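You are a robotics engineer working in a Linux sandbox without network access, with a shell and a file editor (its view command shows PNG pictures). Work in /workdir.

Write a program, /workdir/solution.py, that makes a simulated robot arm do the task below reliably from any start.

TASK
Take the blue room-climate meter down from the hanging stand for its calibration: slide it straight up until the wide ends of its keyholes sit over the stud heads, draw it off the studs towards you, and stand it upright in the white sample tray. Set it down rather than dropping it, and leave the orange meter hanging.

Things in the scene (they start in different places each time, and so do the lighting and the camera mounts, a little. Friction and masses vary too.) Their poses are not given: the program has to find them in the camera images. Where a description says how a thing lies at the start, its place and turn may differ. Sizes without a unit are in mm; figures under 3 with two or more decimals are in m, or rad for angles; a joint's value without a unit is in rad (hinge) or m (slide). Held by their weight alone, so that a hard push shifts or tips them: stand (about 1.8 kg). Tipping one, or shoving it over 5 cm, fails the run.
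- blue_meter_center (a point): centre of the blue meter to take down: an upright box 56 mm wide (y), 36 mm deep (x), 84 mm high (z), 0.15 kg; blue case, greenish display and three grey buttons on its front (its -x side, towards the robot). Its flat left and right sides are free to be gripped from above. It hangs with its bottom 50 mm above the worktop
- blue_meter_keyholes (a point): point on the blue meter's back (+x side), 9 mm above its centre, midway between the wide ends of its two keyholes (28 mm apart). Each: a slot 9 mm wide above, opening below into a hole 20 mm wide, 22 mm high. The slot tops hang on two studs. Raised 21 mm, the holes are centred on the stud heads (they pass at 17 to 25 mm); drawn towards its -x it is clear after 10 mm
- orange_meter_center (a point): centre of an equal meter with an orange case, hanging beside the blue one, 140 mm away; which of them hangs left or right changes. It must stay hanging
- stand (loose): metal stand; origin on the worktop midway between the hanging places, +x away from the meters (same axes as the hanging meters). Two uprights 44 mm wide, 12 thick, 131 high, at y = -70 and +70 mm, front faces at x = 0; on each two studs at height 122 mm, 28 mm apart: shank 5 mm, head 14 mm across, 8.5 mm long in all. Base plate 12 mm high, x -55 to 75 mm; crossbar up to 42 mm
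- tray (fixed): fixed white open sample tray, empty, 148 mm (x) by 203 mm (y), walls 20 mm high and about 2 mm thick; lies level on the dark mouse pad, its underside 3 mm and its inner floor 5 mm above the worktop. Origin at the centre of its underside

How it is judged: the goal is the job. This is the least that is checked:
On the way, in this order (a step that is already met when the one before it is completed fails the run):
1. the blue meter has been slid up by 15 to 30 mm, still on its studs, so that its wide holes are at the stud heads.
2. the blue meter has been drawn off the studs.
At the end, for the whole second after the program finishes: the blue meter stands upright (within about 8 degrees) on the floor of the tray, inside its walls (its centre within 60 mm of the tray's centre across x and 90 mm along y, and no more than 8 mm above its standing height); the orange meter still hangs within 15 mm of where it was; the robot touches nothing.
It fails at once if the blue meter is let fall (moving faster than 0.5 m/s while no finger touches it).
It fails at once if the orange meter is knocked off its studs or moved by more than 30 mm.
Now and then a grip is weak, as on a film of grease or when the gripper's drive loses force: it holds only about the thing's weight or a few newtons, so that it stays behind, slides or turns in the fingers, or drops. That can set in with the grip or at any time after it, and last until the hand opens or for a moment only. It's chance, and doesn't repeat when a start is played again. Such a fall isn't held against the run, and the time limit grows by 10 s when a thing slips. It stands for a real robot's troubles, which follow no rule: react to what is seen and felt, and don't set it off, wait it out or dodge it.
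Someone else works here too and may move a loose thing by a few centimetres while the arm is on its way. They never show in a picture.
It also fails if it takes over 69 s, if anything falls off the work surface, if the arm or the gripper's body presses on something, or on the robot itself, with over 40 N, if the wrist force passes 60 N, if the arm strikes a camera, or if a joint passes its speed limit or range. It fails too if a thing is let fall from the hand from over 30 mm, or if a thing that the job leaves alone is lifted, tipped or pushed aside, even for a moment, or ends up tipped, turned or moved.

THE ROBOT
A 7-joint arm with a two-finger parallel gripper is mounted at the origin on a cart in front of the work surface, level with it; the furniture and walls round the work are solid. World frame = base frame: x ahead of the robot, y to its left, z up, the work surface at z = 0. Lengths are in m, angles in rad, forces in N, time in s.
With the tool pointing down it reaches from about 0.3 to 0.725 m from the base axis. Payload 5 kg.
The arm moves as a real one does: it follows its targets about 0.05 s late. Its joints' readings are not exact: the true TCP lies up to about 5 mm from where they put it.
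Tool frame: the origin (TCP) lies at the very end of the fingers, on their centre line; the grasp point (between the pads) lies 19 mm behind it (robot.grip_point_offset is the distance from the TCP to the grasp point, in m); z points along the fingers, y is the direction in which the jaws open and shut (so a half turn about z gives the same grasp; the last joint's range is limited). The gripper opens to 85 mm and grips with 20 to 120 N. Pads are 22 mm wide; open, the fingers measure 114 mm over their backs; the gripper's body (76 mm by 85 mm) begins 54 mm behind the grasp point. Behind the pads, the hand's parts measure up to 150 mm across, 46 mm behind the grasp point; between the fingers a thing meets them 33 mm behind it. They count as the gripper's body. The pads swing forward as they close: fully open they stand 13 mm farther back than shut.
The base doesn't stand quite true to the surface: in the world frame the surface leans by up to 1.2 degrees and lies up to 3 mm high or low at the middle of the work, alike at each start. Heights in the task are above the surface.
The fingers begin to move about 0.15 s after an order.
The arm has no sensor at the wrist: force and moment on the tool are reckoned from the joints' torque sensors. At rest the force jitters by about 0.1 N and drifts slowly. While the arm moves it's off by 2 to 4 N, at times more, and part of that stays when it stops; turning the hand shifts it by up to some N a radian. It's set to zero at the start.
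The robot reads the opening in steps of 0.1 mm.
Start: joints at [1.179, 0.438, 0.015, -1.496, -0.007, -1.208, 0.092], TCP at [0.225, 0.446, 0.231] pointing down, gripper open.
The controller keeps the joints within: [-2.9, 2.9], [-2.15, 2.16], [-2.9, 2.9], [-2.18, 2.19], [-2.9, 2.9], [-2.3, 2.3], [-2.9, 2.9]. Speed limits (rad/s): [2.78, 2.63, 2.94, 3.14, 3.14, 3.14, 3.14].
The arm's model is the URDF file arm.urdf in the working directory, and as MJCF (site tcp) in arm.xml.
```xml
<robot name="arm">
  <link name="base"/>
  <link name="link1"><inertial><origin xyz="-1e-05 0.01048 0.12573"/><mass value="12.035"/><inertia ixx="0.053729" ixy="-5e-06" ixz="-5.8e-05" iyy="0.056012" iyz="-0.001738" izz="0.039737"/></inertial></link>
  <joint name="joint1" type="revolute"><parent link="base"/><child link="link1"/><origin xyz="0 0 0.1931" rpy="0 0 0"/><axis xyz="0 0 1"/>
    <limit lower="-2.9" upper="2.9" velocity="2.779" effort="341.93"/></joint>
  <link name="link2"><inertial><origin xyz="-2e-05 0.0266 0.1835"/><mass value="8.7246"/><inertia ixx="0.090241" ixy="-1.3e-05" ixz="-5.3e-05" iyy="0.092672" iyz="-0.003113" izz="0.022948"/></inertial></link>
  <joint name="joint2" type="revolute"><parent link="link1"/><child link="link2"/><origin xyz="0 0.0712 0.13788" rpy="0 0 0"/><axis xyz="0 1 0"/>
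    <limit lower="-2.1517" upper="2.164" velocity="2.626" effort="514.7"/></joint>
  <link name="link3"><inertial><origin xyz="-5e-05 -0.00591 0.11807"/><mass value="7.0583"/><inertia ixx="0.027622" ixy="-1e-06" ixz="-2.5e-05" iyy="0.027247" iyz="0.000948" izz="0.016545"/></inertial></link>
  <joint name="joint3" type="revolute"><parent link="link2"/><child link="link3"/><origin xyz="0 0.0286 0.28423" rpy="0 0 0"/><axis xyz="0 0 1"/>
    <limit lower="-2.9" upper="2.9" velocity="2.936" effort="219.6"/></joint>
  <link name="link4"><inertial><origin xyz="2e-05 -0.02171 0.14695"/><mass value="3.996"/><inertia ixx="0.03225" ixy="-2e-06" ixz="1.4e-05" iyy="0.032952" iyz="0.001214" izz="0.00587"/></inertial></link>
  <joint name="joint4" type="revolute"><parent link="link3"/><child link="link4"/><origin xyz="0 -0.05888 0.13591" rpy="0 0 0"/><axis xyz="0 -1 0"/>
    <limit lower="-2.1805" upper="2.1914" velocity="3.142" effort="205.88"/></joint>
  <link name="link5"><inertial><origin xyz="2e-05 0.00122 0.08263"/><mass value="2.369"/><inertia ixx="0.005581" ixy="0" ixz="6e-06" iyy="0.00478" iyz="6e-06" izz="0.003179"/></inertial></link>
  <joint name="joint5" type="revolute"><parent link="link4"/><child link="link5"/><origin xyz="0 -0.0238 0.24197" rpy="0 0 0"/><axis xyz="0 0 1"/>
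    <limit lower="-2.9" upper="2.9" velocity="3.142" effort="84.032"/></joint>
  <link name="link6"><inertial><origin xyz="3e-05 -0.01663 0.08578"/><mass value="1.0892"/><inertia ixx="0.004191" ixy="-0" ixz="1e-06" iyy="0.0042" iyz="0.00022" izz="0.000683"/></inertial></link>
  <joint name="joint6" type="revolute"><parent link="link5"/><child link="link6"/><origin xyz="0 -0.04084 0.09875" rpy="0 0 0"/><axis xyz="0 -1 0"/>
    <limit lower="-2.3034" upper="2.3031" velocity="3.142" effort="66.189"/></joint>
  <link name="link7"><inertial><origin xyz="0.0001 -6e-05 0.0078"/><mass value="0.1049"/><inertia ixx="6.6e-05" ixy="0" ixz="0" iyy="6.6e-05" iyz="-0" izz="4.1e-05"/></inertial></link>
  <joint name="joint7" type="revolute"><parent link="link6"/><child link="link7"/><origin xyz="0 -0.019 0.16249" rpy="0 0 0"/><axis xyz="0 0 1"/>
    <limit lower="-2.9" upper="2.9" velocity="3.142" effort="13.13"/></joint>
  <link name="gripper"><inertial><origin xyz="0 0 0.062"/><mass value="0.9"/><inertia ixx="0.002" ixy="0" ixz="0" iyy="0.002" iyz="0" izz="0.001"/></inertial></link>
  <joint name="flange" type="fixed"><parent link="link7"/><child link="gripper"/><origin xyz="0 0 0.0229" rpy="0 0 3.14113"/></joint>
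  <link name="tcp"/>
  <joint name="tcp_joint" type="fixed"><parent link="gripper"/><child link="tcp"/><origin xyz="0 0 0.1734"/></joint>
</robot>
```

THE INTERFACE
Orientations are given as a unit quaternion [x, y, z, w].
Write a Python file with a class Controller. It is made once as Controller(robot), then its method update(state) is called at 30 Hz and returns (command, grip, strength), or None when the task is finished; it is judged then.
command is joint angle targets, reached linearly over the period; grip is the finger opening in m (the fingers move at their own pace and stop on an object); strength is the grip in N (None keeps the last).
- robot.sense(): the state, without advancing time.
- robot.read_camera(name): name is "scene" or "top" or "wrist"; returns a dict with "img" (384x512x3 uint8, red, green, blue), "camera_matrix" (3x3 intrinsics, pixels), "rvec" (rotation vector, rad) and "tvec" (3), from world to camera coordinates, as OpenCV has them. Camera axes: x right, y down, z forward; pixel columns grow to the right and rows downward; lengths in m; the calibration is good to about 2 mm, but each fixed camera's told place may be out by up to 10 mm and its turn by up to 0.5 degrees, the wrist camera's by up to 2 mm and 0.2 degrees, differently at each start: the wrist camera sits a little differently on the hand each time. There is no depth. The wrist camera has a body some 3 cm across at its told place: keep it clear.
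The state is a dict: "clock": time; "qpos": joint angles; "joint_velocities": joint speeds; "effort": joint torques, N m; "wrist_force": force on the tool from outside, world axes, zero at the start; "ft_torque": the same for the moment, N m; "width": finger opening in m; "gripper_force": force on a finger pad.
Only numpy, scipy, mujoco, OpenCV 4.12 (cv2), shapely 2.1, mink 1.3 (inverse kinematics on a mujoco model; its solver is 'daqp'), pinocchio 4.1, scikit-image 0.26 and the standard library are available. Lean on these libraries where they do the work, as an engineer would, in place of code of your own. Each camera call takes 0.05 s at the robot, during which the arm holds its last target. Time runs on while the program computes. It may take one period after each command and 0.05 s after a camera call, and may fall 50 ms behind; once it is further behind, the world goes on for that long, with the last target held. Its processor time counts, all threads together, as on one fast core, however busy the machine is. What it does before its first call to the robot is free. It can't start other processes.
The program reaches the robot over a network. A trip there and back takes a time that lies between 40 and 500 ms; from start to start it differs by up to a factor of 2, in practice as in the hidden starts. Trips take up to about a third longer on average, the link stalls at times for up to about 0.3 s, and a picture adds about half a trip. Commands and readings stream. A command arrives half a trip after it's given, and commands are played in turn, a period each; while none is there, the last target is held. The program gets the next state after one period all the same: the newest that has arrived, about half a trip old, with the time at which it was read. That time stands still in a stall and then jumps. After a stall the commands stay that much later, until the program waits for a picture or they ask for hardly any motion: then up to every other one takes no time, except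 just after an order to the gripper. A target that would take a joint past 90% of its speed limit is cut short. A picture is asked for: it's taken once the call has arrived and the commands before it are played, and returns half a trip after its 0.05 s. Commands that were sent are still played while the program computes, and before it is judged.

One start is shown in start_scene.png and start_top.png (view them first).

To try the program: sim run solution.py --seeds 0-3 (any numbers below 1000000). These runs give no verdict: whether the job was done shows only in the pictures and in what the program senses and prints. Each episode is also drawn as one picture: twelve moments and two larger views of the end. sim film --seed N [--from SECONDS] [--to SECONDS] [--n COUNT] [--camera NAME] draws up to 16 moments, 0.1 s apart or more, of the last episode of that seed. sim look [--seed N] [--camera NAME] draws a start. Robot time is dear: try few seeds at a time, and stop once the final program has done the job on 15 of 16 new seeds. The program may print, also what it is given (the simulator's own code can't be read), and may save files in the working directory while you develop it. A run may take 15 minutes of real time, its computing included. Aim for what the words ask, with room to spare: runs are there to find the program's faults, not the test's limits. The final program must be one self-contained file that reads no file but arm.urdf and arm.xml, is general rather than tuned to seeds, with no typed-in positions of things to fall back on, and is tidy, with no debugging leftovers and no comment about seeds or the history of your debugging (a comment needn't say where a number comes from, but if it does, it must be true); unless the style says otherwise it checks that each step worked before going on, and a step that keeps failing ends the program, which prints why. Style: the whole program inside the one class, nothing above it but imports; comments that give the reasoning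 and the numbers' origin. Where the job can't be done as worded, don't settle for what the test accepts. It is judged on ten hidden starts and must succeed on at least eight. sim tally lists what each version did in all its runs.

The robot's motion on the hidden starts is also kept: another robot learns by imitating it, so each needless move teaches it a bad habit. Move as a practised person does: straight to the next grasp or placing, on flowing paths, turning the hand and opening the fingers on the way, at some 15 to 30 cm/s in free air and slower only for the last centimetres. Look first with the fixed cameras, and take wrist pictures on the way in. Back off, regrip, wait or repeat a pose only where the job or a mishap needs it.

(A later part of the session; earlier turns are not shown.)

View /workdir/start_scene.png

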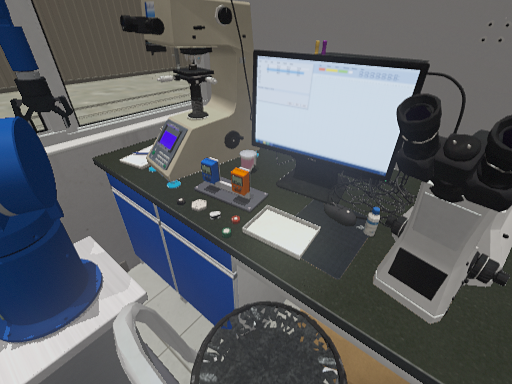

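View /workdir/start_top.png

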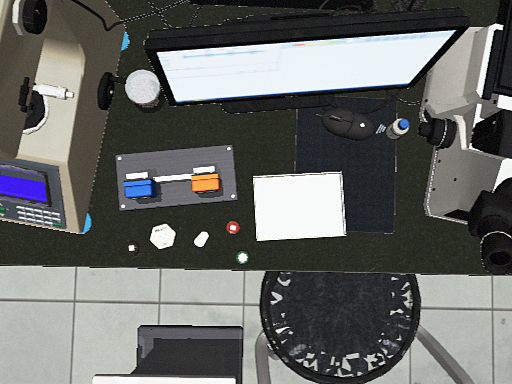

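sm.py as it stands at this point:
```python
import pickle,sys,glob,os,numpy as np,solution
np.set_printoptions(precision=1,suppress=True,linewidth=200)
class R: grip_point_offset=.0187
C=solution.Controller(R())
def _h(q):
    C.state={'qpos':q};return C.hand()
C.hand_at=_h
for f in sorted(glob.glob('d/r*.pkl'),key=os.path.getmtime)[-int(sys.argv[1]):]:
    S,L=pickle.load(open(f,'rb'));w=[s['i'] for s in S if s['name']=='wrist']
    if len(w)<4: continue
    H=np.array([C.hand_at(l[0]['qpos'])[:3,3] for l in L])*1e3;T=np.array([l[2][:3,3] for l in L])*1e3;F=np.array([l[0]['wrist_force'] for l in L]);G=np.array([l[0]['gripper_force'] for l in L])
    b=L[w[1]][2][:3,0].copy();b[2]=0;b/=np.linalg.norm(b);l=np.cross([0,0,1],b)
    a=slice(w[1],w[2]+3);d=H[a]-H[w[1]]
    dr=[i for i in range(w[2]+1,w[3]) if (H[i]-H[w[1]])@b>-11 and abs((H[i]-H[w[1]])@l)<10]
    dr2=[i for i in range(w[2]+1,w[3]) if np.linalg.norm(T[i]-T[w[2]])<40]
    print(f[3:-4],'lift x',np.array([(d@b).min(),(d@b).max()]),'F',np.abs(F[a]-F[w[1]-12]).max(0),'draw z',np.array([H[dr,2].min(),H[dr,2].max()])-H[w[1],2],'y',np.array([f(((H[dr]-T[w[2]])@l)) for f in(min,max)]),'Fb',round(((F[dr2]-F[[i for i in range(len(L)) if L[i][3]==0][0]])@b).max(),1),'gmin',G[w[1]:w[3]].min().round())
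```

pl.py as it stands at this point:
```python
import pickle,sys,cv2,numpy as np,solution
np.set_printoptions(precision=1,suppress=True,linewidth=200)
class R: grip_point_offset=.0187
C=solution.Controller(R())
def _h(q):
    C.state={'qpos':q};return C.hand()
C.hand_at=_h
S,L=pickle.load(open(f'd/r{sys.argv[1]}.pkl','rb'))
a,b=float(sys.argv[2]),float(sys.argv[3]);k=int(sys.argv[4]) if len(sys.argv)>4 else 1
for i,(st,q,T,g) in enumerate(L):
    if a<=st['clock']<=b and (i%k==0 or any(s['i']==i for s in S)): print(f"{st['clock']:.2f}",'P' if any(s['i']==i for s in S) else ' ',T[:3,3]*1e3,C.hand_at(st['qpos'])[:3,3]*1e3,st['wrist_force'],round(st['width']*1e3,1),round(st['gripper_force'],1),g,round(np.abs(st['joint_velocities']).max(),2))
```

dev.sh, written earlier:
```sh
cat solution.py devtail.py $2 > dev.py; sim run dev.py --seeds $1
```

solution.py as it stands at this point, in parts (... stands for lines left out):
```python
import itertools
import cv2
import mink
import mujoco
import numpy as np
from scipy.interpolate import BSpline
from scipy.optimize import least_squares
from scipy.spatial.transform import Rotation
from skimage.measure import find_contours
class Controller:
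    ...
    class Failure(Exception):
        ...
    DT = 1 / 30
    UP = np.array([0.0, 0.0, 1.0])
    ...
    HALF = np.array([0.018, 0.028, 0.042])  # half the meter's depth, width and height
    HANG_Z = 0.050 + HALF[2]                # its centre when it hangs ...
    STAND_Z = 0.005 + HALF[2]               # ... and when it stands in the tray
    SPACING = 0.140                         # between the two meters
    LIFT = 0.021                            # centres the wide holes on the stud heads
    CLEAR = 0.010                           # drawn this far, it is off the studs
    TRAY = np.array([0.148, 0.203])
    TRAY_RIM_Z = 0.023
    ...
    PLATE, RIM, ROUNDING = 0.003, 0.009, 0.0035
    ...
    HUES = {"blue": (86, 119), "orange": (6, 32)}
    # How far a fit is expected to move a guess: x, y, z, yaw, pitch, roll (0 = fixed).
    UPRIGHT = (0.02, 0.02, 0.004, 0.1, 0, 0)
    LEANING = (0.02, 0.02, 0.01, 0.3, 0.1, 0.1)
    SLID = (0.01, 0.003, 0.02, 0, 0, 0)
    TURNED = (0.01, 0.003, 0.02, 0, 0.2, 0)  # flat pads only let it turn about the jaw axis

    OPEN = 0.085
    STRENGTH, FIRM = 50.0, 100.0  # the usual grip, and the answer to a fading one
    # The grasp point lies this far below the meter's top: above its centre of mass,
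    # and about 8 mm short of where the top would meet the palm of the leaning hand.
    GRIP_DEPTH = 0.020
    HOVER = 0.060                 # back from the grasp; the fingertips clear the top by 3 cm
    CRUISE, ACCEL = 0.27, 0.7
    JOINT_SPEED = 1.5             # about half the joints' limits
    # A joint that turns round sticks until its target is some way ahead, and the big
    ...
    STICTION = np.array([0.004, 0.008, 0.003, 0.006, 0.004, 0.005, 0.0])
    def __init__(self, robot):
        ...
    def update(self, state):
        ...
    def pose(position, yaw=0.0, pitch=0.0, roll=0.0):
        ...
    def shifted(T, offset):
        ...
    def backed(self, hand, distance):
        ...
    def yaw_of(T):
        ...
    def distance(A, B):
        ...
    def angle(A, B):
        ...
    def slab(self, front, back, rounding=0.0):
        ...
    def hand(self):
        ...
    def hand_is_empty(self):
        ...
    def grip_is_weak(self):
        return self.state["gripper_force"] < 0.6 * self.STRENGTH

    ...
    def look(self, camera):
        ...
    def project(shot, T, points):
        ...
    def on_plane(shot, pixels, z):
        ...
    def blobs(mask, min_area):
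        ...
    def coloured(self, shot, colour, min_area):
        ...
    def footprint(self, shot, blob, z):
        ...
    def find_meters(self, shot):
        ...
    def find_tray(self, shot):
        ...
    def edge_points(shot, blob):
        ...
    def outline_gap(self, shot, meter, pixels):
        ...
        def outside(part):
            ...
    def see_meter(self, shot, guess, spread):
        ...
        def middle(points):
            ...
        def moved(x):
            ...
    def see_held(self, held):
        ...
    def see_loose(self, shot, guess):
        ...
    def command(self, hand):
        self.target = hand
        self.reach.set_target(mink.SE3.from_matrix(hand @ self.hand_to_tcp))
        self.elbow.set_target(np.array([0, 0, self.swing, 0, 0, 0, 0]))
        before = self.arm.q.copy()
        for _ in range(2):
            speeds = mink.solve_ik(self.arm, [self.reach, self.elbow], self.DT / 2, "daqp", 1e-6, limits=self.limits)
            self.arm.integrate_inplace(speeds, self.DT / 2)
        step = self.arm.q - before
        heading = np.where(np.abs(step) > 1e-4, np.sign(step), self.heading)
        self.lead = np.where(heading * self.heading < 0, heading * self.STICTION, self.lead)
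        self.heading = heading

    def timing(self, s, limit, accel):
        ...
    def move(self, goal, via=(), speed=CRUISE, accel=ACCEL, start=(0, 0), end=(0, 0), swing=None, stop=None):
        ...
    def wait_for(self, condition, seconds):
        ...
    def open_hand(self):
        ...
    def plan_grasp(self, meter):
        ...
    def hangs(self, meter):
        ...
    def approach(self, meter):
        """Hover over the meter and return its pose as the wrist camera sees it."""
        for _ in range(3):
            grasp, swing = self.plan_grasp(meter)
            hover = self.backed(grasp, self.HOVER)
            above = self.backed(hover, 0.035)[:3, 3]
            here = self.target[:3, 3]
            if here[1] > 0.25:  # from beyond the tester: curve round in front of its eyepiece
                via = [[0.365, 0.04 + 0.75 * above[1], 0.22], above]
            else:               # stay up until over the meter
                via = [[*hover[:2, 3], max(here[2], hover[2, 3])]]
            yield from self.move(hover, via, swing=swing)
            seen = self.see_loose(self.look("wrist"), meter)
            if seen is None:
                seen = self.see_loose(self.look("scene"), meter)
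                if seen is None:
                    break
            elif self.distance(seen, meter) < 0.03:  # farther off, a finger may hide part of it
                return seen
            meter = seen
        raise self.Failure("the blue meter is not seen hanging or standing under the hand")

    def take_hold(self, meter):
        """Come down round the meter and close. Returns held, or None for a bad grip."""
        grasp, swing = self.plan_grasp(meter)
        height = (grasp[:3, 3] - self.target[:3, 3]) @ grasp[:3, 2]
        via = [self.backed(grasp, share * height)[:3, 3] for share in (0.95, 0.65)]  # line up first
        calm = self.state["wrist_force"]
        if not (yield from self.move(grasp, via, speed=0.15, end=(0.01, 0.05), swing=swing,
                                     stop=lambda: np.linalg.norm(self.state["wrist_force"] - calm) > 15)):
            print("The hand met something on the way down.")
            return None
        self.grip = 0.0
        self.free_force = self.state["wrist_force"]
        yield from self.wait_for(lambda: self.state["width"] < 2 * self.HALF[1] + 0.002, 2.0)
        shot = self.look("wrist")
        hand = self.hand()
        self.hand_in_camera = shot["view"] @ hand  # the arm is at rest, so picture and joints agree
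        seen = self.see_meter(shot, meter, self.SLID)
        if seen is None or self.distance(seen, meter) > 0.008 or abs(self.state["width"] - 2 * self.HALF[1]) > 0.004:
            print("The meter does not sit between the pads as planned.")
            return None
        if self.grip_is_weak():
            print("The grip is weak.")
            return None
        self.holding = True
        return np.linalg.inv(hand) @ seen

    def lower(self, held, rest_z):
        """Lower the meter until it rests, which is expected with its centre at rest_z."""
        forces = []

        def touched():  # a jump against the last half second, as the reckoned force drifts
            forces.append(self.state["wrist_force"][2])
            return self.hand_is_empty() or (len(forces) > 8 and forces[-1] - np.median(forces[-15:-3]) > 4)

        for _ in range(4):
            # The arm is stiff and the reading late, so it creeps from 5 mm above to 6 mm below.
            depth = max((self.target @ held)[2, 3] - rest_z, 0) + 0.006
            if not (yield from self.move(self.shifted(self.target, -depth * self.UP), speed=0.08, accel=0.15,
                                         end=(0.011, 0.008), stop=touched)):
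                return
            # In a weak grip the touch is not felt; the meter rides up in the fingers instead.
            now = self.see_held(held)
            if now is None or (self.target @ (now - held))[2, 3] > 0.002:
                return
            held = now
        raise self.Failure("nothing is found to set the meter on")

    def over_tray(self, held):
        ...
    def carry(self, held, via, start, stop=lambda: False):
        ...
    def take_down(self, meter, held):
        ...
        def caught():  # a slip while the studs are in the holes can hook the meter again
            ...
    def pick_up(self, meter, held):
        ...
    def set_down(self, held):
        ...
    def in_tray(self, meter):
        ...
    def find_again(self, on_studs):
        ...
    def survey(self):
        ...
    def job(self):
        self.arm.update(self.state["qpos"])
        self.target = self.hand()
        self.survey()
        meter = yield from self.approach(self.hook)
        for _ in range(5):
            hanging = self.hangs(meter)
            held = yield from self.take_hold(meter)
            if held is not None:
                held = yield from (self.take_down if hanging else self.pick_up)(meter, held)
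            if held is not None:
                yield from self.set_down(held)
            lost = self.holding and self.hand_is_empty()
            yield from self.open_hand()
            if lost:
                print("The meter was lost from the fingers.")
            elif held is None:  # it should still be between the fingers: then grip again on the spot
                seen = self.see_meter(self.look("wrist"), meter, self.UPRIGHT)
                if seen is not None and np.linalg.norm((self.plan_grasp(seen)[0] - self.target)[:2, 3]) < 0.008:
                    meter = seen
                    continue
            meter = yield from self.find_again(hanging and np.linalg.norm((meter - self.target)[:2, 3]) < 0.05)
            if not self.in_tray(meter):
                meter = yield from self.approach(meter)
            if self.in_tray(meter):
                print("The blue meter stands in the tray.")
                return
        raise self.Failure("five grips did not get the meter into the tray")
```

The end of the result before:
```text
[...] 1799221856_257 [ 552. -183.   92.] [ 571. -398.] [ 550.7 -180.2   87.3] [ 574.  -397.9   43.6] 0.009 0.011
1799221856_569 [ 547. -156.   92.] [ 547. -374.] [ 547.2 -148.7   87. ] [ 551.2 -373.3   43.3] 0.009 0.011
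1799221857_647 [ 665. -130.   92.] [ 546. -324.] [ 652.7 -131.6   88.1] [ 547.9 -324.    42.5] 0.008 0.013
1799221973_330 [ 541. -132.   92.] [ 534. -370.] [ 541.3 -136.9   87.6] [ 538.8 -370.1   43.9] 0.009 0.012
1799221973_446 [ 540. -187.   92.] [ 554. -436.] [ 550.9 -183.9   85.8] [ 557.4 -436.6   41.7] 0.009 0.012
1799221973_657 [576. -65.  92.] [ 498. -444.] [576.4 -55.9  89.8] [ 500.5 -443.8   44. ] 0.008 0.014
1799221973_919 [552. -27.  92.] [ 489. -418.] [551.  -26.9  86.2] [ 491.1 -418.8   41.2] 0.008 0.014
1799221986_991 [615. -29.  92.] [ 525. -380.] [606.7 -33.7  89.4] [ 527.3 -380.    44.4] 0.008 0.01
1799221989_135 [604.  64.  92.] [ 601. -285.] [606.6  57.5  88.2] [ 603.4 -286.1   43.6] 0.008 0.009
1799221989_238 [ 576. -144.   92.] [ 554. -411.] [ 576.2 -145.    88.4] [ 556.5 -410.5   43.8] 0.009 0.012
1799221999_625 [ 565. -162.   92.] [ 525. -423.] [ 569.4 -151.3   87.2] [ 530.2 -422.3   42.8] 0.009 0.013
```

```bash
cd /workdir; sh dev.sh 17-22 | grep -v -e drawn -e printed; python sm.py 6
```

```text
seed 17: ran (14.32 s)
  peaks (forces smoothed over 0.04 s; joint_speed as a share of its limit): {'wrist_N': 5.98, 'joint_speed': 0.38}
    log 1799222253_153
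    3.5 loose [590. -49.  92.] (array([600.4, -53. ,  90.1]), array([-4.7,  0. ,  0. ]))
    6.7 slip [ 0.2  0.  -0.3]
    9.6 slip [-0.2 -0.   0.3]
    12.9 loose [ 487. -386.   45.] (array([ 486.3, -387.1,   43.3]), array([7.3, 0. , 0. ]))
    The blue meter stands in the tray.
seed 18: ran (16.02 s)
  peaks (forces smoothed over 0.04 s; joint_speed as a share of its limit): {'wrist_N': 38.73, 'joint_speed': 0.47}
    log 1799222254_2
    3.7 loose [617. -32.  92.] (array([613.7, -35.9,  90.1]), array([-14.5,   0. ,   0. ]))
    The grip is weak.
    8.4 slip [-0.  0.  0.]
    11.3 slip [ 0.  -0.   0.2]
    14.6 loose [ 505. -375.   45.] (array([ 509. , -375.7,   44.5]), array([11.4,  0. ,  0. ]))
    The blue meter stands in the tray.
seed 19: ran (17.05 s)
  peaks (forces smoothed over 0.04 s; joint_speed as a share of its limit): {'wrist_N': 24.12, 'joint_speed': 0.32}
    log 1799222253_499
    3.5 loose [ 504. -128.   92.] (array([ 497.9, -136.4,   86.5]), array([-15.2,   0. ,   0. ]))
    The grip is weak.
    The grip is weak.
    9.9 slip [ 0.  -0.  -0.1]
    12.6 slip [-0.3  0.2  0.5]
    15.7 loose [ 555. -349.   40.] (array([ 558.4, -350.4,   41.3]), array([5., 0., 0.]))
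    The blue meter stands in the tray.
seed 20: ran (13.32 s)
  peaks (forces smoothed over 0.04 s; joint_speed as a share of its limit): {'wrist_N': 18.11, 'joint_speed': 0.31}
    log 1799222253_636
    3.4 loose [566. -42.  92.] (array([568.8, -30. ,  89.2]), array([1.1, 0. , 0. ]))
    6.0 slip [0.  0.  0.1]
    9.0 slip [-0.1  0.   0.4]
    12.0 loose [ 539. -449.   44.] (array([ 541. , -450.2,   44.1]), array([-10.3,   0. ,   0. ]))
    The blue meter stands in the tray.
seed 21: ran (13.96 s)
  peaks (forces smoothed over 0.04 s; joint_speed as a share of its limit): {'wrist_N': 34.71, 'joint_speed': 0.52}
    log 1799222267_18
    3.3 loose [660.  52.  92.] (array([650.5,  44.8,  88.7]), array([-14.,   0.,   0.]))
    6.2 slip [ 0. -0.  0.]
    9.3 slip [-0.1 -0.   0.2]
    12.6 loose [ 574. -389.   44.] (array([ 577.8, -389.6,   44.4]), array([8., 0., 0.]))
    The blue meter stands in the tray.
seed 22: ran (13.38 s)
  peaks (forces smoothed over 0.04 s; joint_speed as a share of its limit): {'wrist_N': 20.86, 'joint_speed': 0.34}
    log 1799222267_925
    3.2 loose [545.  -2.  92.] (array([547. ,   3.2,  87. ]), array([5.3, 0. , 0. ]))
    6.1 slip [0. 0. 0.]
    8.9 slip [-0.3  0.   0.4]
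    12.0 loose [ 565. -357.   42.] (array([ 567. , -359.2,   42.2]), array([-6.7,  0. ,  0. ]))
    The blue meter stands in the tray.
6 run
1799222253_636 lift x [-1.3  0.4] F [3.8 1.2 7.5] draw z [19.1 22.3] y [-0.2  1.5] Fb 0.5 gmin 54.0
1799222253_153 lift x [-1.6  1.1] F [3.1 1.6 5.5] draw z [19.2 22.3] y [-0.7 -0.2] Fb 0.4 gmin 54.0
1799222254_2 lift x [-0.6  0. ] F [4.2 2.7 6. ] draw z [-1.3 -0.8] y [-2.8  1.5] Fb 1.0 gmin 0.0
1799222253_499 lift x [-0.1  0. ] F [0.8 0.9 4.2] draw z [-0.8 -0.1] y [0.1 1. ] Fb 0.2 gmin 0.0
1799222267_925 lift x [-1.2  0.7] F [3.8 2.  6.4] draw z [18.9 22.3] y [0.4 2.2] Fb 0.5 gmin 54.0
1799222267_18 lift x [-0.1  0.2] F [7.3 1.7 3.4] draw z [21.6 22.3] y [-0.9  0.3] Fb 0.5 gmin 56.0
```

```bash
cd /workdir; python pl.py 1799222253_499 4.6 9 1 | cut -c1-110; for f in 1799222254_2 1799222267_18; do python - <<E
import pickle,numpy as np,os
S,L=pickle.load(open('d/r$f.pkl','rb'));i=np.argmax([np.linalg.norm(l[0]['wrist_force']) for l in L]);t=L[i][0]['clock']
os.system(f'python pl.py $f {t-.9} {t+.2} 1');print()
E
done; python pl.py 1799222254_2 5.3 6.3
```

```text
4.60   [ 497.9 -136.4  108.5] [ 498.2 -136.   108.8] [ 0.5  0.5 -0.5] 84.9 0.0 0.0 0.02
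4.62   [ 497.9 -136.4  108.5] [ 498.1 -136.1  108.6] [ 0.6  0.6 -0.5] 84.9 0.0 0.0 0.01
4.67   [ 497.9 -136.4  108.5] [ 498.  -136.2  108.5] [ 0.9  0.5 -0.4] 84.9 0.0 0.0 0.01
4.70   [ 497.9 -136.4  108.5] [ 498.  -136.3  108.6] [ 0.8  0.4 -0.3] 84.9 0.0 0.0 0.01
4.73   [ 497.9 -136.4  108.5] [ 497.9 -136.3  108.6] [ 1.   0.3 -0.2] 84.9 0.0 0.0 0.01
4.77   [ 497.9 -136.4  108.5] [ 497.9 -136.4  108.6] [ 0.7  0.5 -0.2] 84.9 0.0 0.0 0.0
4.81   [ 497.9 -136.4  108.5] [ 497.9 -136.4  108.6] [ 0.8  0.4 -0.5] 80.5 0.0 0.0 0.0
4.83   [ 497.9 -136.4  108.5] [ 497.9 -136.4  108.6] [ 0.8  0.3 -0.4] 77.2 0.0 0.0 0.0
4.87   [ 497.9 -136.4  108.5] [ 497.9 -136.4  108.6] [ 0.7  0.4 -0.3] 72.8 0.0 0.0 0.0
4.90   [ 497.9 -136.4  108.5] [ 497.9 -136.5  108.6] [ 0.8  0.5 -0.3] 68.2 0.0 0.0 0.0
4.93   [ 497.9 -136.4  108.5] [ 497.9 -136.5  108.6] [ 0.7  0.4 -0.2] 63.5 0.0 0.0 0.0
4.96   [ 497.9 -136.4  108.5] [ 497.9 -136.5  108.6] [ 0.8  0.3 -0.2] 59.8 0.0 0.0 0.0
5.00 P [ 497.9 -136.4  108.5] [ 497.9 -136.5  108.6] [-0.3  1.4  3.7] 55.5 55.0 0.085 0.0
5.35   [ 497.9 -136.4  108.5] [ 497.9 -136.5  108.6] [ 0.6  0.7 -0.2] 55.9 10.0 0.085 0.0
5.38   [ 497.9 -136.4  108.5] [ 497.9 -136.5  108.6] [ 0.5 -0.2 -0.1] 55.9 9.7 0.085 0.02
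5.42   [ 497.9 -136.4  108.5] [ 497.9 -136.3  108.6] [ 0.6  0.1 -0. ] 55.9 9.6 0.085 0.01
5.45   [ 497.9 -136.4  108.5] [ 497.8 -136.3  108.6] [0.5 0.1 0.2] 55.9 9.6 0.085 0.0
5.48   [ 497.9 -136.4  108.5] [ 497.8 -136.3  108.6] [0.5 0.  0.1] 55.9 9.6 0.085 0.0
5.52   [ 497.9 -136.4  108.5] [ 497.8 -136.3  108.6] [0.5 0.2 0. ] 55.9 9.6 0.085 0.0
5.55   [ 497.9 -136.4  108.5] [ 497.8 -136.3  108.6] [ 0.4  0.2 -0.1] 55.9 9.6 0.085 0.0
5.58   [ 497.9 -136.4  108.5] [ 497.8 -136.3  108.6] [ 0.6 -0.  -0. ] 55.9 9.6 0.085 0.0
5.62   [ 497.9 -136.4  108.5] [ 497.8 -136.3  108.6] [ 0.6  0.2 -0.1] 55.9 9.6 0.085 0.0
5.65   [ 497.9 -136.4  108.5] [ 497.8 -136.3  108.6] [ 0.8  0.5 -0.4] 56.3 0.0 0.085 0.0
5.68 P [ 497.8 -136.4  108.5] [ 497.9 -136.3  108.6] [ 0.8  0.3 -0.1] 60.6 0.0 0.085 0.0
6.03   [ 497.7 -136.4  108.5] [ 497.9 -136.3  108.6] [ 0.9  0.4 -0.3] 84.9 0.0 0.085 0.0
6.06   [ 497.5 -136.3  108.5] [ 497.9 -136.3  108.6] [ 0.7  0.4 -0.3] 84.9 0.0 0.085 0.0
6.09   [ 497.3 -136.3  108.5] [ 497.8 -136.3  108.6] [ 0.9  0.3 -0.3] 84.9 0.0 0.085 0.0
6.12   [ 497.2 -136.3  108.4] [ 497.9 -136.3  108.6] [ 0.8  0.5 -0.4] 84.9 0.0 0.085 0.0
6.16   [ 497.2 -136.3  108.4] [ 497.9 -136.3  108.6] [ 0.8  0.4 -0.4] 84.9 0.0 0.085 0.0
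6.19   [ 497.2 -136.3  108.4] [ 497.9 -136.2  108.5] [ 0.8  0.  -0.1] 84.9 0.0 0.085 0.03
6.22   [ 497.2 -136.3  108.4] [ 497.8 -135.7  108.4] [ 0.6  0.3 -0.4] 84.9 0.0 0.0 0.07
6.25   [ 497.2 -136.3  108.4] [ 497.8 -135.4  108.4] [ 0.9  0.4 -0.2] 84.9 0.0 0.0 0.04
6.29   [ 497.2 -136.3  108.4] [ 497.8 -135.3  108.4] [ 0.8  0.4 -0.1] 84.9 0.0 0.0 0.0
6.33   [ 497.2 -136.3  108.4] [ 497.8 -135.3  108.4] [ 0.6  0.2 -0.1] 84.9 0.0 0.0 0.0
6.35   [ 497.2 -136.3  108.4] [ 497.8 -135.3  108.4] [ 0.7  0.4 -0.1] 84.9 0.0 0.0 0.0
6.39   [ 497.2 -136.3  108.4] [ 497.7 -135.3  108.3] [ 1.   0.4 -0.2] 84.9 0.0 0.0 0.03
6.42   [ 497.2 -136.3  108.4] [ 497.6 -135.3  108.2] [ 0.3  0.4 -0.3] 84.9 0.0 0.0 0.03
6.46   [ 497.2 -136.3  108.4] [ 497.7 -135.3  108.1] [ 0.9  0.4 -0.1] 84.9 0.0 0.0 0.02
6.49   [ 497.2 -136.3  108.4] [ 497.6 -135.3  108. ] [ 0.7  0.3 -0.1] 84.9 0.0 0.0 0.01
6.52   [ 497.2 -136.3  108.4] [ 497.4 -135.2  107.9] [ 0.4  0.3 -0. ] 84.9 0.0 0.0 0.0
6.56   [ 497.2 -136.3  108.4] [ 497.3 -135.2  107.9] [ 0.7  0.6 -0.4] 84.5 0.0 0.0 0.03
6.59   [ 497.2 -136.3  108.4] [ 497.3 -135.2  107.9] [ 0.4  0.3 -0.4] 80.5 0.0 0.0 0.0
6.62   [ 497.2 -136.3  108.4] [ 497.3 -135.2  107.9] [ 0.7  0.4 -0.2] 76.1 0.0 0.0 0.0
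6.65   [ 497.2 -136.3  108.4] [ 497.3 -135.2  107.9] [ 0.4  0.2 -0.2] 72.8 0.0 0.0 0.0
6.69   [ 497.2 -136.3  108.4] [ 497.3 -135.2  107.9] [ 0.5  0.4 -0.2] 66.9 0.0 0.0 0.0
6.72   [ 497.2 -136.3  108.4] [ 497.3 -135.2  107.9] [ 0.6  0.6 -0.1] 62.2 0.0 0.0 0.0
6.75   [ 497.2 -136.3  108.4] [ 497.3 -135.2  107.9] [ 0.6  0.4 -0.1] 58.6 0.0 0.0 0.0
6.79 P [ 497.2 -136.3  108.4] [ 497.3 -135.3  107.9] [0.2 3.5 5.9] 55.5 54.3 0.085 0.02
7.13   [ 497.2 -136.3  108.4] [ 497.1 -136.3  108.1] [ 0.5  1.2 -0.6] 55.9 3.5 0.085 0.0
7.17   [ 497.2 -136.3  108.4] [ 497.1 -136.4  108.1] [ 0.6  1.1 -0.5] 55.9 3.3 0.085 0.0
7.20   [ 497.2 -136.3  108.4] [ 497.2 -136.4  108.1] [ 0.5  1.  -0.8] 55.9 3.2 0.085 0.0
7.23   [ 497.2 -136.3  108.4] [ 497.2 -136.4  108.2] [ 0.7  0.9 -0.6] 55.9 3.2 0.085 0.01
7.27   [ 497.2 -136.3  108.4] [ 497.3 -136.4  108.4] [ 0.7  0.7 -0.5] 55.9 3.1 0.085 0.01
7.30   [ 497.2 -136.3  108.4] [ 497.4 -136.4  108.6] [ 0.6  0.8 -0.6] 55.9 3.1 0.085 0.01
7.33   [ 497.2 -136.3  108.4] [ 497.4 -136.5  108.8] [ 0.6  0.9 -0.5] 55.9 3.1 0.085 0.01
7.37   [ 497.2 -136.3  108.4] [ 497.5 -136.5  108.9] [ 0.5  0.8 -0.7] 55.9 3.1 0.085 0.0
7.40   [ 497.2 -136.3  108.4] [ 497.5 -136.5  109. ] [ 0.5  0.6 -0.7] 55.9 3.1 0.085 0.0
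7.43   [ 497.2 -136.3  108.4] [ 497.5 -136.5  109. ] [ 0.4  0.2 -0.1] 57.2 0.0 0.085 0.0
7.47 P [ 497.1 -136.4  108.3] [ 497.5 -136.5  109. ] [ 0.7  0.4 -0.2] 61.8 0.0 0.085 0.0
7.81   [ 496.9 -136.4  108.3] [ 496.8 -136.4  108.7] [ 0.7  0.1 -0.3] 84.9 0.0 0.085 0.0
7.84   [ 496.8 -136.4  108.3] [ 496.8 -136.4  108.7] [ 0.7  0.1 -0.2] 84.9 0.0 0.085 0.0
7.88   [ 496.6 -136.5  108.2] [ 496.8 -136.4  108.7] [ 0.7  0.1 -0.4] 84.9 0.0 0.085 0.0
7.91   [ 496.6 -136.5  108. ] [ 496.8 -136.4  108.7] [ 0.6  0.  -0.5] 84.9 0.0 0.085 0.0
7.93   [ 496.6 -136.5  107.9] [ 496.8 -136.4  108.7] [ 0.7  0.1 -0.3] 84.9 0.0 0.085 0.0
7.97   [ 496.6 -136.5  107.9] [ 496.8 -136.5  108.7] [ 0.5 -0.  -0.5] 84.9 0.0 0.085 0.01
8.01   [ 496.6 -136.5  107.9] [ 496.8 -136.5  108.7] [ 0.4  0.4 -0.6] 84.9 0.0 0.0 0.0
8.03   [ 496.6 -136.5  107.9] [ 496.8 -136.6  108.7] [ 0.5  0.5 -0.5] 84.9 0.0 0.0 0.01
8.07   [ 496.6 -136.5  107.9] [ 496.6 -137.3  108.7] [ 0.3 -0.1 -0.7] 84.9 0.0 0.0 0.05
8.11   [ 496.6 -136.5  107.9] [ 496.3 -138.   108.6] [ 0.3  0.  -0.5] 84.9 0.0 0.0 0.04
8.14   [ 496.6 -136.5  107.9] [ 495.9 -138.4  108.5] [ 0.5  0.4 -0.2] 84.9 0.0 0.0 0.02
8.18   [ 496.6 -136.5  107.9] [ 495.5 -138.5  108.1] [ 0.2  0.2 -0.7] 84.9 0.0 0.0 0.01
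8.21   [ 496.6 -136.5  107.9] [ 495.2 -138.4  107.9] [ 0.4  0.6 -1.2] 84.9 0.0 0.0 0.01
8.24   [ 496.6 -136.5  107.9] [ 495.1 -138.4  107.9] [ 0.4  0.4 -0.8] 84.9 0.0 0.0 0.0
8.28   [ 496.6 -136.5  107.9] [ 495.1 -138.4  107.9] [ 0.4  0.2 -0.9] 84.9 0.0 0.0 0.0
8.31   [ 496.6 -136.5  107.9] [ 495.1 -138.4  107.9] [ 0.4  0.3 -0.7] 84.9 0.0 0.0 0.0
8.35   [ 496.6 -136.5  107.9] [ 495.1 -138.4  107.9] [ 0.5  0.4 -0.9] 84.5 0.0 0.0 0.0
8.38   [ 496.6 -136.5  107.9] [ 495.1 -138.4  107.9] [-0.2  0.7 -0.9] 81.5 0.0 0.0 0.02
8.41   [ 496.6 -136.5  107.9] [ 495.5 -138.5  107.9] [ 0.5  0.2 -0.7] 77.2 0.0 0.0 0.03
8.44   [ 496.6 -136.5  107.9] [ 495.7 -138.5  107.9] [ 0.2  0.1 -1. ] 72.8 0.0 0.0 0.0
8.47   [ 496.6 -136.5  107.9] [ 495.7 -138.5  107.9] [ 0.2  0.2 -1. ] 68.2 0.0 0.0 0.0
8.51   [ 496.6 -136.5  107.9] [ 495.7 -138.5  107.9] [ 0.2  0.2 -0.9] 63.5 0.0 0.0 0.0
8.54   [ 496.6 -136.5  107.9] [ 495.7 -138.5  107.9] [ 0.1  0.8 -0.3] 58.6 0.2 0.0 0.0
8.57 P [ 496.6 -136.5  107.9] [ 495.7 -138.5  108. ] [-0.7  3.9  4.3] 55.5 53.9 0.0 0.0
8.92   [ 496.6 -136.5  108.1] [ 495.8 -138.5  107.9] [0.1 5.  5.2] 55.5 54.1 0.0 0.0
8.94   [ 496.6 -136.5  108.4] [ 495.7 -138.5  107.9] [0.1 4.8 5.2] 55.5 54.1 0.0 0.0
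8.98   [ 496.6 -136.4  108.9] [ 495.8 -138.5  107.9] [0.2 4.9 5.1] 55.5 54.1 0.0 0.0
12.55   [ 505.3 -374.8   69.2] [ 505.2 -375.1   71.4] [ 2.5  1.  -0.7] 55.6 53.1 0.0 0.01
12.58   [ 505.3 -374.8   68.9] [ 505.4 -375.    71.3] [ 2.4  1.2 -0.6] 55.6 53.1 0.0 0.01
12.61   [ 505.3 -374.8   68.6] [ 505.6 -374.9   71.2] [ 2.1  1.4 -0.9] 55.6 53.1 0.0 0.01
12.65   [ 505.3 -374.8   68.4] [ 505.8 -374.7   70.9] [ 2.2  1.4 -0.8] 55.6 53.1 0.0 0.01
12.68   [ 505.3 -374.8   68.1] [ 505.9 -374.5   70.6] [ 2.2  1.2 -1. ] 55.6 53.1 0.0 0.01
12.70   [ 505.3 -374.8   67.8] [ 506.  -374.5   70.5] [ 2.5  1.4 -1. ] 55.6 53.1 0.0 0.02
12.74   [ 505.3 -374.8   67.6] [ 505.9 -374.4   70.1] [ 2.1  1.2 -1.2] 55.6 53.1 0.0 0.01
12.78   [ 505.3 -374.8   67.3] [ 505.9 -374.4   69.7] [ 2.6  1.  -0.9] 55.6 53.1 0.0 0.02
12.82   [ 505.3 -374.8   67. ] [ 505.9 -374.4   69.3] [ 2.2  1.1 -0.8] 55.6 53.1 0.0 0.02
12.84   [ 505.3 -374.8   66.8] [ 505.8 -374.3   69. ] [ 2.4  1.2 -1.1] 55.6 53.1 0.0 0.01
12.88   [ 505.3 -374.8   66.5] [ 505.8 -374.3   68.6] [ 2.7  0.8 -1. ] 55.6 53.1 0.0 0.02
12.92   [ 505.3 -374.8   66.2] [ 505.8 -374.3   68.3] [ 2.7  1.  -0.9] 55.6 53.1 0.0 0.02
12.95   [ 505.3 -374.8   66. ] [ 505.8 -374.3   68. ] [ 2.9  0.9 -0.7] 55.6 53.1 0.0 0.01
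12.98   [ 505.3 -374.8   65.7] [ 505.8 -374.3   67.7] [ 2.8  1.  -0.6] 55.6 53.1 0.0 0.01
13.02   [ 505.3 -374.8   65.4] [ 505.8 -374.3   67.4] [ 2.7  0.8 -0.8] 55.6 53.1 0.0 0.01
13.05   [ 505.3 -374.8   65.2] [ 505.8 -374.3   67.1] [ 2.7  0.9 -0.4] 55.6 53.1 0.0 0.01
13.08   [ 505.3 -374.8   64.9] [ 505.8 -374.3   66.9] [ 2.7  0.8 -0.4] 55.6 53.1 0.0 0.01
13.12   [ 505.3 -374.8   64.9] [ 505.9 -374.3   66.7] [2.6 1.4 8. ] 55.6 53.6 0.085 0.01
13.15   [ 505.3 -374.8   64.9] [ 506.  -374.4   66.6] [ 1.7  2.  17.1] 55.6 54.3 0.085 0.01
13.18   [ 505.3 -374.8   64.9] [ 506.  -374.4   66.6] [ 0.8  2.  20.9] 55.6 54.7 0.085 0.01
13.21   [ 505.3 -374.8   64.9] [ 506.1 -374.4   66.6] [-0.3  2.6 22.6] 55.6 54.8 0.085 0.0
13.23   [ 505.3 -374.8   64.9] [ 506.1 -374.4   66.6] [-0.7  2.7 23.8] 55.6 54.9 0.085 0.03
13.28   [ 505.3 -374.8   64.9] [ 506.2 -374.4   66.6] [-2.   3.3 27.6] 55.6 55.2 0.085 0.01
13.30   [ 505.3 -374.8   64.9] [ 506.2 -374.4   66.5] [-2.9  3.7 31.7] 55.6 55.6 0.085 0.01
13.35   [ 505.3 -374.8   64.9] [ 506.2 -374.4   66.5] [-4.4  3.8 38.7] 55.6 56.2 0.085 0.0
13.38   [ 505.3 -374.8   64.9] [ 506.2 -374.4   66.5] [-4.4  3.9 38.7] 55.6 56.2 0.085 0.0
13.42   [ 505.3 -374.8   64.9] [ 506.2 -374.4   66.5] [-4.7  3.8 38.7] 55.6 56.2 0.085 0.0
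13.45   [ 505.3 -374.8   64.9] [ 506.2 -374.4   66.5] [-4.5  3.9 38.9] 55.6 56.2 0.085 0.0
13.47   [ 505.3 -374.8   64.9] [ 506.2 -374.4   66.1] [ 2.2  2.  -1.3] 58.1 0.0 0.085 0.04
13.51   [ 505.2 -374.8   65. ] [ 506.4 -374.7   66. ] [2.8 0.3 1.8] 62.6 0.0 0.085 0.03
13.55   [ 505.1 -374.9   65.3] [ 506.2 -374.6   65.6] [2.6 0.4 1.2] 68.5 0.0 0.085 0.02
13.57   [ 505.  -374.9   65.9] [ 506.1 -374.5   65.3] [2.4 0.8 0.4] 70.8 0.0 0.085 0.02
13.62   [ 504.6 -374.9   67.1] [ 505.9 -374.3   64.9] [2.4 0.6 0.6] 77.6 0.0 0.085 0.01

10.38   [ 573.8 -388.6   69.9] [ 573.3 -389.3   72.2] [ 2.2 -0.3 -0.9] 55.5 56.1 0.0 0.04
10.42   [ 573.8 -388.6   69.6] [ 573.3 -389.3   71.7] [ 2.3 -0.4 -0.5] 55.5 56.1 0.0 0.03
10.45   [ 573.8 -388.6   69.3] [ 573.4 -389.3   71.3] [ 2.3 -0.5 -0.8] 55.5 56.1 0.0 0.03
10.47   [ 573.8 -388.6   69.1] [ 573.4 -389.4   71.2] [ 2.2 -0.6 -0.5] 55.5 56.1 0.0 0.02
10.51   [ 573.8 -388.6   68.8] [ 573.5 -389.5   71.1] [ 2.4 -0.7 -0.8] 55.5 56.1 0.0 0.02
10.54   [ 573.8 -388.6   68.5] [ 573.6 -389.5   71.1] [ 2.4 -0.7 -0.3] 55.5 56.1 0.0 0.01
10.58   [ 573.8 -388.6   68.3] [ 573.7 -389.6   71. ] [ 2.3 -0.6 -0.6] 55.5 56.1 0.0 0.01
10.62   [ 573.8 -388.6   68. ] [ 573.7 -389.6   70.9] [ 2.5 -0.6 -0.4] 55.5 56.1 0.0 0.01
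10.65   [ 573.8 -388.6   67.7] [ 573.7 -389.6   70.7] [ 2.6 -0.8 -0.2] 55.5 56.1 0.0 0.01
10.68   [ 573.8 -388.6   67.5] [ 573.7 -389.6   70.4] [ 2.3 -0.7 -0.3] 55.5 56.1 0.0 0.02
10.72   [ 573.8 -388.6   67.2] [ 573.7 -389.6   70.1] [ 2.4 -0.6 -0.3] 55.5 56.1 0.0 0.02
10.74   [ 573.8 -388.6   66.9] [ 573.7 -389.4   69.8] [ 2.5 -0.7 -0. ] 55.5 56.1 0.0 0.02
10.78   [ 573.8 -388.6   66.7] [ 573.7 -389.2   69.3] [ 2.3 -0.6  0. ] 55.5 56.1 0.0 0.02
10.81   [ 573.8 -388.6   66.4] [ 573.8 -389.    69. ] [ 2.3 -0.5  0.1] 55.5 56.1 0.0 0.02
10.85   [ 573.8 -388.6   66.1] [ 573.9 -388.7   68.5] [ 2.3 -0.5  0. ] 55.5 56.1 0.0 0.02
10.88   [ 573.8 -388.6   65.9] [ 573.9 -388.6   68.1] [ 2.1 -0.7  0.1] 55.5 56.1 0.0 0.02
10.92   [ 573.8 -388.6   65.6] [ 574.  -388.5   67.8] [ 2.2 -0.5 -0.1] 55.5 56.1 0.0 0.02
10.95   [ 573.8 -388.6   65.3] [ 574.  -388.4   67.5] [ 2.2 -0.6  0. ] 55.5 56.1 0.0 0.01
10.98   [ 573.8 -388.6   65.1] [ 574.  -388.4   67.2] [ 2.2 -0.6 -0.1] 55.5 56.1 0.0 0.01
11.00   [ 573.8 -388.6   64.8] [ 574.  -388.4   67. ] [ 1.8 -0.8  0.2] 55.5 56.1 0.0 0.01
11.04   [ 573.8 -388.6   64.8] [ 574.1 -388.4   66.8] [ 1.   0.5 10.8] 55.5 57.2 0.085 0.02
11.08   [ 573.8 -388.6   64.8] [ 574.2 -388.4   66.7] [-1.   1.3 19.5] 55.5 58.1 0.085 0.01
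11.12   [ 573.8 -388.6   64.8] [ 574.2 -388.4   66.7] [-1.8  1.5 20.3] 55.5 58.3 0.085 0.0
11.15   [ 573.8 -388.6   64.8] [ 574.2 -388.4   66.7] [-2.5  2.2 20.9] 55.5 58.4 0.085 0.02
11.18   [ 573.8 -388.6   64.8] [ 574.3 -388.4   66.7] [-3.1  2.5 22.7] 55.5 58.6 0.085 0.01
11.21   [ 573.8 -388.6   64.8] [ 574.3 -388.4   66.7] [-4.4  3.1 27.3] 55.5 59.0 0.085 0.0
11.24   [ 573.8 -388.6   64.8] [ 574.4 -388.4   66.7] [-5.5  3.9 33.2] 55.5 59.6 0.085 0.01
11.28   [ 573.8 -388.6   64.8] [ 574.4 -388.5   66.6] [-4.8  5.3 36.6] 55.5 60.0 0.085 0.01
11.32   [ 573.8 -388.6   64.8] [ 574.4 -388.5   66.7] [-3.   5.8 35. ] 55.5 60.0 0.085 0.01
11.35   [ 573.8 -388.6   64.8] [ 574.3 -388.6   66.7] [-2.   6.  33.7] 55.5 59.9 0.085 0.01
11.38   [ 573.8 -388.6   64.8] [ 574.3 -388.6   66.7] [-1.5  5.6 33.1] 55.5 59.8 0.085 0.0
11.42   [ 573.8 -388.6   64.8] [ 574.3 -388.8   66.3] [ 1.2 -0.2  0. ] 59.1 0.0 0.085 0.04
11.45   [ 573.7 -388.6   64.9] [ 574.4 -389.    66.1] [ 2.2 -0.5  1.5] 63.6 0.0 0.085 0.02
11.48   [ 573.6 -388.6   65.2] [ 574.2 -388.9   65.7] [ 2.2 -0.8  1.8] 68.4 0.0 0.085 0.01

5.51   [613.7 -35.9 112.1] [613.5 -36.8 111.8] [4.4 3.6 0. ] 55.9 4.5 0.085 0.01
5.54   [613.7 -35.9 112.1] [613.5 -36.8 111.6] [4.3 3.7 0.1] 55.9 4.3 0.085 0.01
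5.58   [613.7 -35.9 112.1] [613.4 -36.8 111.5] [4.6 3.7 0. ] 55.9 4.3 0.085 0.0
5.62   [613.7 -35.9 112.1] [613.4 -36.8 111.4] [4.5 3.7 0.1] 55.9 4.3 0.085 0.0
5.65   [613.7 -35.9 112.1] [613.4 -36.8 111.4] [4.4 3.7 0. ] 55.9 4.3 0.085 0.0
5.68   [613.7 -35.9 112.1] [613.4 -36.8 111.4] [4.4 3.8 0.1] 55.9 4.2 0.085 0.0
5.72   [613.7 -35.9 112.1] [613.4 -36.8 111.4] [4.4 3.9 0.2] 55.9 4.2 0.085 0.0
5.75   [613.7 -35.9 112.1] [613.4 -36.8 111.4] [4.5 3.8 0.1] 55.9 4.2 0.085 0.0
5.78   [613.7 -35.9 112.1] [613.4 -36.8 111.4] [4.4 3.6 0.1] 55.9 4.2 0.085 0.0
5.81   [613.7 -35.9 112.1] [613.4 -36.8 111.4] [4.4 3.9 0.2] 55.9 4.2 0.085 0.0
5.84   [613.7 -35.9 112.1] [613.3 -36.9 111.4] [ 3.5  0.1 -0.1] 59.5 0.0 0.085 0.0
5.88 P [613.7 -36.  112.1] [613.4 -36.9 111.4] [ 3.4  0.7 -0.1] 64.1 0.0 0.085 0.0
6.22   [613.5 -36.3 112.1] [613.4 -35.9 111.4] [ 3.4  0.3 -0.6] 84.9 0.0 0.085 0.0
6.27   [613.3 -36.7 112. ] [613.4 -35.9 111.4] [ 3.5  0.3 -0.3] 84.9 0.0 0.085 0.0
6.30   [613.1 -37.1 112. ] [613.4 -35.9 111.4] [ 3.6  0.3 -0.4] 84.9 0.0 0.085 0.0
```

```bash
cd /workdir; python - <<'E'
s=open('solution.py').read()
s=s.replace("    STRENGTH, FIRM = 50.0, 100.0  # the usual grip, and the answer to a fading one\n","    LIGHT, STRENGTH, FIRM = 20.0, 50.0, 100.0  # for setting down, for carrying, for a fading grip\n")
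s=s.replace('< 0.6 * self.STRENGTH','< 0.6 * min(self.strength, self.STRENGTH)')
s=s.replace('''        for _ in range(4):
            # The arm is stiff and the reading late, so it creeps from 5 mm above to 6 mm below.
            depth = max((self.target @ held)[2, 3] - rest_z, 0) + 0.006
            if not (yield from self.move(self.shifted(self.target, -depth * self.UP), speed=0.08, accel=0.15,
                                         end=(0.011, 0.008), stop=touched)):''','''        # The arm presses some 20 N per mm and the touch is felt a quarter second late. So it
        # creeps from 4 mm above to 5 mm below, with a grip light enough to give way.
        if self.strength != self.FIRM:
            self.strength = self.LIGHT
        for _ in range(4):
            depth = max((self.target @ held)[2, 3] - rest_z, 0) + 0.005
            if not (yield from self.move(self.shifted(self.target, -depth * self.UP), speed=0.08, accel=0.15,
                                         end=(0.009, 0.005), stop=touched)):''')
s=s.replace("np.abs(step) > 1e-4","np.abs(step) > 3e-4")
s=s.replace('''        if not (yield from self.move(grasp, via, speed=0.15, end=(0.01, 0.05), swing=swing,
                                     stop=lambda: np.linalg.norm(self.state["wrist_force"] - calm) > 15)):
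            print("The hand met something on the way down.")
            return None
''','''        if self.distance(grasp, self.target) > 0.001:
            if not (yield from self.move(grasp, via, speed=0.15, end=(0.01, 0.05), swing=swing,
                                         stop=lambda: np.linalg.norm(self.state["wrist_force"] - calm) > 15)):
                print("The hand met something on the way down.")
                return None
''')
s=s.replace('''                    meter = seen
                    continue''','''                    if self.distance(seen, meter) > 0.003:  # less is only its play on the studs
                        meter = seen
                    continue''')
open('solution.py','w').write(s)
E
cat > t_push.py <<'E'
_B2=Controller
class Controller(_B2):
    def lower(s,held,z):
        yield from super().lower(held,z)
        yield from s.move(s.shifted(s.target,-.003*s.UP),speed=.005)
        yield from s.wait_for(lambda:False,.4); s.see_held(held)
E
cat > t_drop.py <<'E'
_B2=Controller
class Controller(_B2):
    done=False
    def survey(s):
        super().survey(); s.hook=s.shifted(s.hook,np.array([.025,-.028,0]))
    def carry(s,held,via,start,stop=lambda:False):
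        if s.done: return (yield from super().carry(held,via,start,stop))
        s.done=True
        z=(np.linalg.inv(s.hook)@s.target@held)[2,3]
        m=s.hook@s.pose([-.062,-.05,z],.3); h=m@np.linalg.inv(held)
        yield from s.move(h,via,start=start)
        yield from s.lower(held,s.rest_z-.005)
        yield from s.open_hand()
        yield from s.move(s.shifted(s.target,.07*s.UP)); s.grip=0
        yield from s.move(s.shifted(s.target,-.1*s.hook[:3,1]))
        yield from s.wait_for(s.hand_is_empty,2); s.holding=True
        return False
E
sh dev.sh 23-24 t_push.py | grep -v -e drawn -e printed; sh dev.sh 5,7 t_drop.py | grep -v -e printed
```

```text
seed 23: ran (16.14 s)
  peaks (forces smoothed over 0.04 s; joint_speed as a share of its limit): {'wrist_N': 7.4, 'joint_speed': 0.47}
    log 1799222334_889
    3.5 loose [645. -25.  92.] (array([643.1, -15.1,  90.3]), array([-13.4,   0. ,   0. ]))
    6.4 slip [-0. -0. -0.]
    9.6 slip [-0.1  0.   0.4]
    13.2 slip [ 3.2 -0.  -4.2]
    14.8 loose [ 535. -370.   45.] (array([ 537. , -372. ,   44.8]), array([-5.1,  0. ,  0. ]))
    The blue meter stands in the tray.
seed 24: ran (32.34 s)
  peaks (forces smoothed over 0.04 s; joint_speed as a share of its limit): {'wrist_N': 47.1, 'joint_speed': 0.28}
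    log 1799222334_513
    3.7 loose [ 586. -117.   92.] (array([ 595.6, -126.5,   86. ]), array([0.3, 0. , 0. ]))
    6.6 slip [ 6.5 -0.5 -2.3]
    The meter did not come up as it should; hanging it back.
    9.2 slip [ 0.  -0.  -0.1]
    12.2 slip [ 7.3 -0.7 -2.8]
    The meter did not come up as it should; hanging it back.
    14.6 slip [ 0.   0.  -0.1]
    17.6 slip [ 5.4 -0.5 -2.4]
    The meter did not come up as it should; hanging it back.
    20.2 slip [ 0.   0.  -0.1]
    23.6 slip [-0.1  0.1  0.2]
    26.2 slip [ 0.1 -0.1 -0.2]
    29.4 slip [ 0.6 -0.1 -0.7]
    30.9 loose [ 556. -405.   41.] (array([ 559. , -405. ,   41.8]), array([7.2, 0. , 0. ]))
    The blue meter stands in the tray.
2 run
seed 5: ran (25.84 s)
  peaks (forces smoothed over 0.04 s; joint_speed as a share of its limit): {'wrist_N': 24.02, 'joint_speed': 0.59}
    log 1799222379_490
    3.6 loose [654. -38.  92.] (array([630.7,  -6.7,  86.8]), array([-7.3,  0. ,  0. ]))
    4.6 loose [631.  -7.  87.] (array([631.3,  -7.5,  88.3]), array([-7.4,  0. ,  0. ]))
    7.4 slip [ 0.1 -0.  -0.1]
    The meter was lost from the fingers.
    14.8 loose [ 551. -146.   43.] (array([567.2, -46.7,  36.1]), array([9.7, 0. , 0. ]))
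    16.3 loose [567. -47.  36.] (array([566. , -48.8,  38.7]), array([9.9, 0. , 0. ]))
    21.1 slip [-0.2  0.   0.4]
    24.5 loose [ 576. -413.   43.] (array([ 576.4, -414.9,   43.2]), array([8.6, 0. , 0. ]))
    The blue meter stands in the tray.
seed 7: ran (25.33 s)
  peaks (forces smoothed over 0.04 s; joint_speed as a share of its limit): {'wrist_N': 34.41, 'joint_speed': 0.47}
    log 1799222379_922
    3.9 loose [ 577. -211.   92.] (array([ 550.2, -179.8,   86.9]), array([-9.6,  0. ,  0. ]))
    4.8 loose [ 550. -180.   87.] (array([ 550.8, -180.2,   87.2]), array([-9.2,  0. ,  0. ]))
    7.6 slip [0.  0.  0.1]
    The meter was lost from the fingers.
    15.3 loose [ 466. -317.   42.] (array([ 485.5, -218.3,   38.5]), array([8.2, 0. , 0. ]))
    16.7 loose [ 485. -218.   38.] (array([ 485.5, -219. ,   38.5]), array([7.9, 0. , 0. ]))
    20.9 slip [-0.1  0.   0.3]
    23.9 loose [ 571. -397.   42.] (array([ 572.5, -397.5,   43.4]), array([0.9, 0. , 0. ]))
    The blue meter stands in the tray.
seed 5 drawn, picture: /workdir/pics/film_40_5.png
seed 7 drawn, picture: /workdir/pics/film_40_7.png
2 run
```

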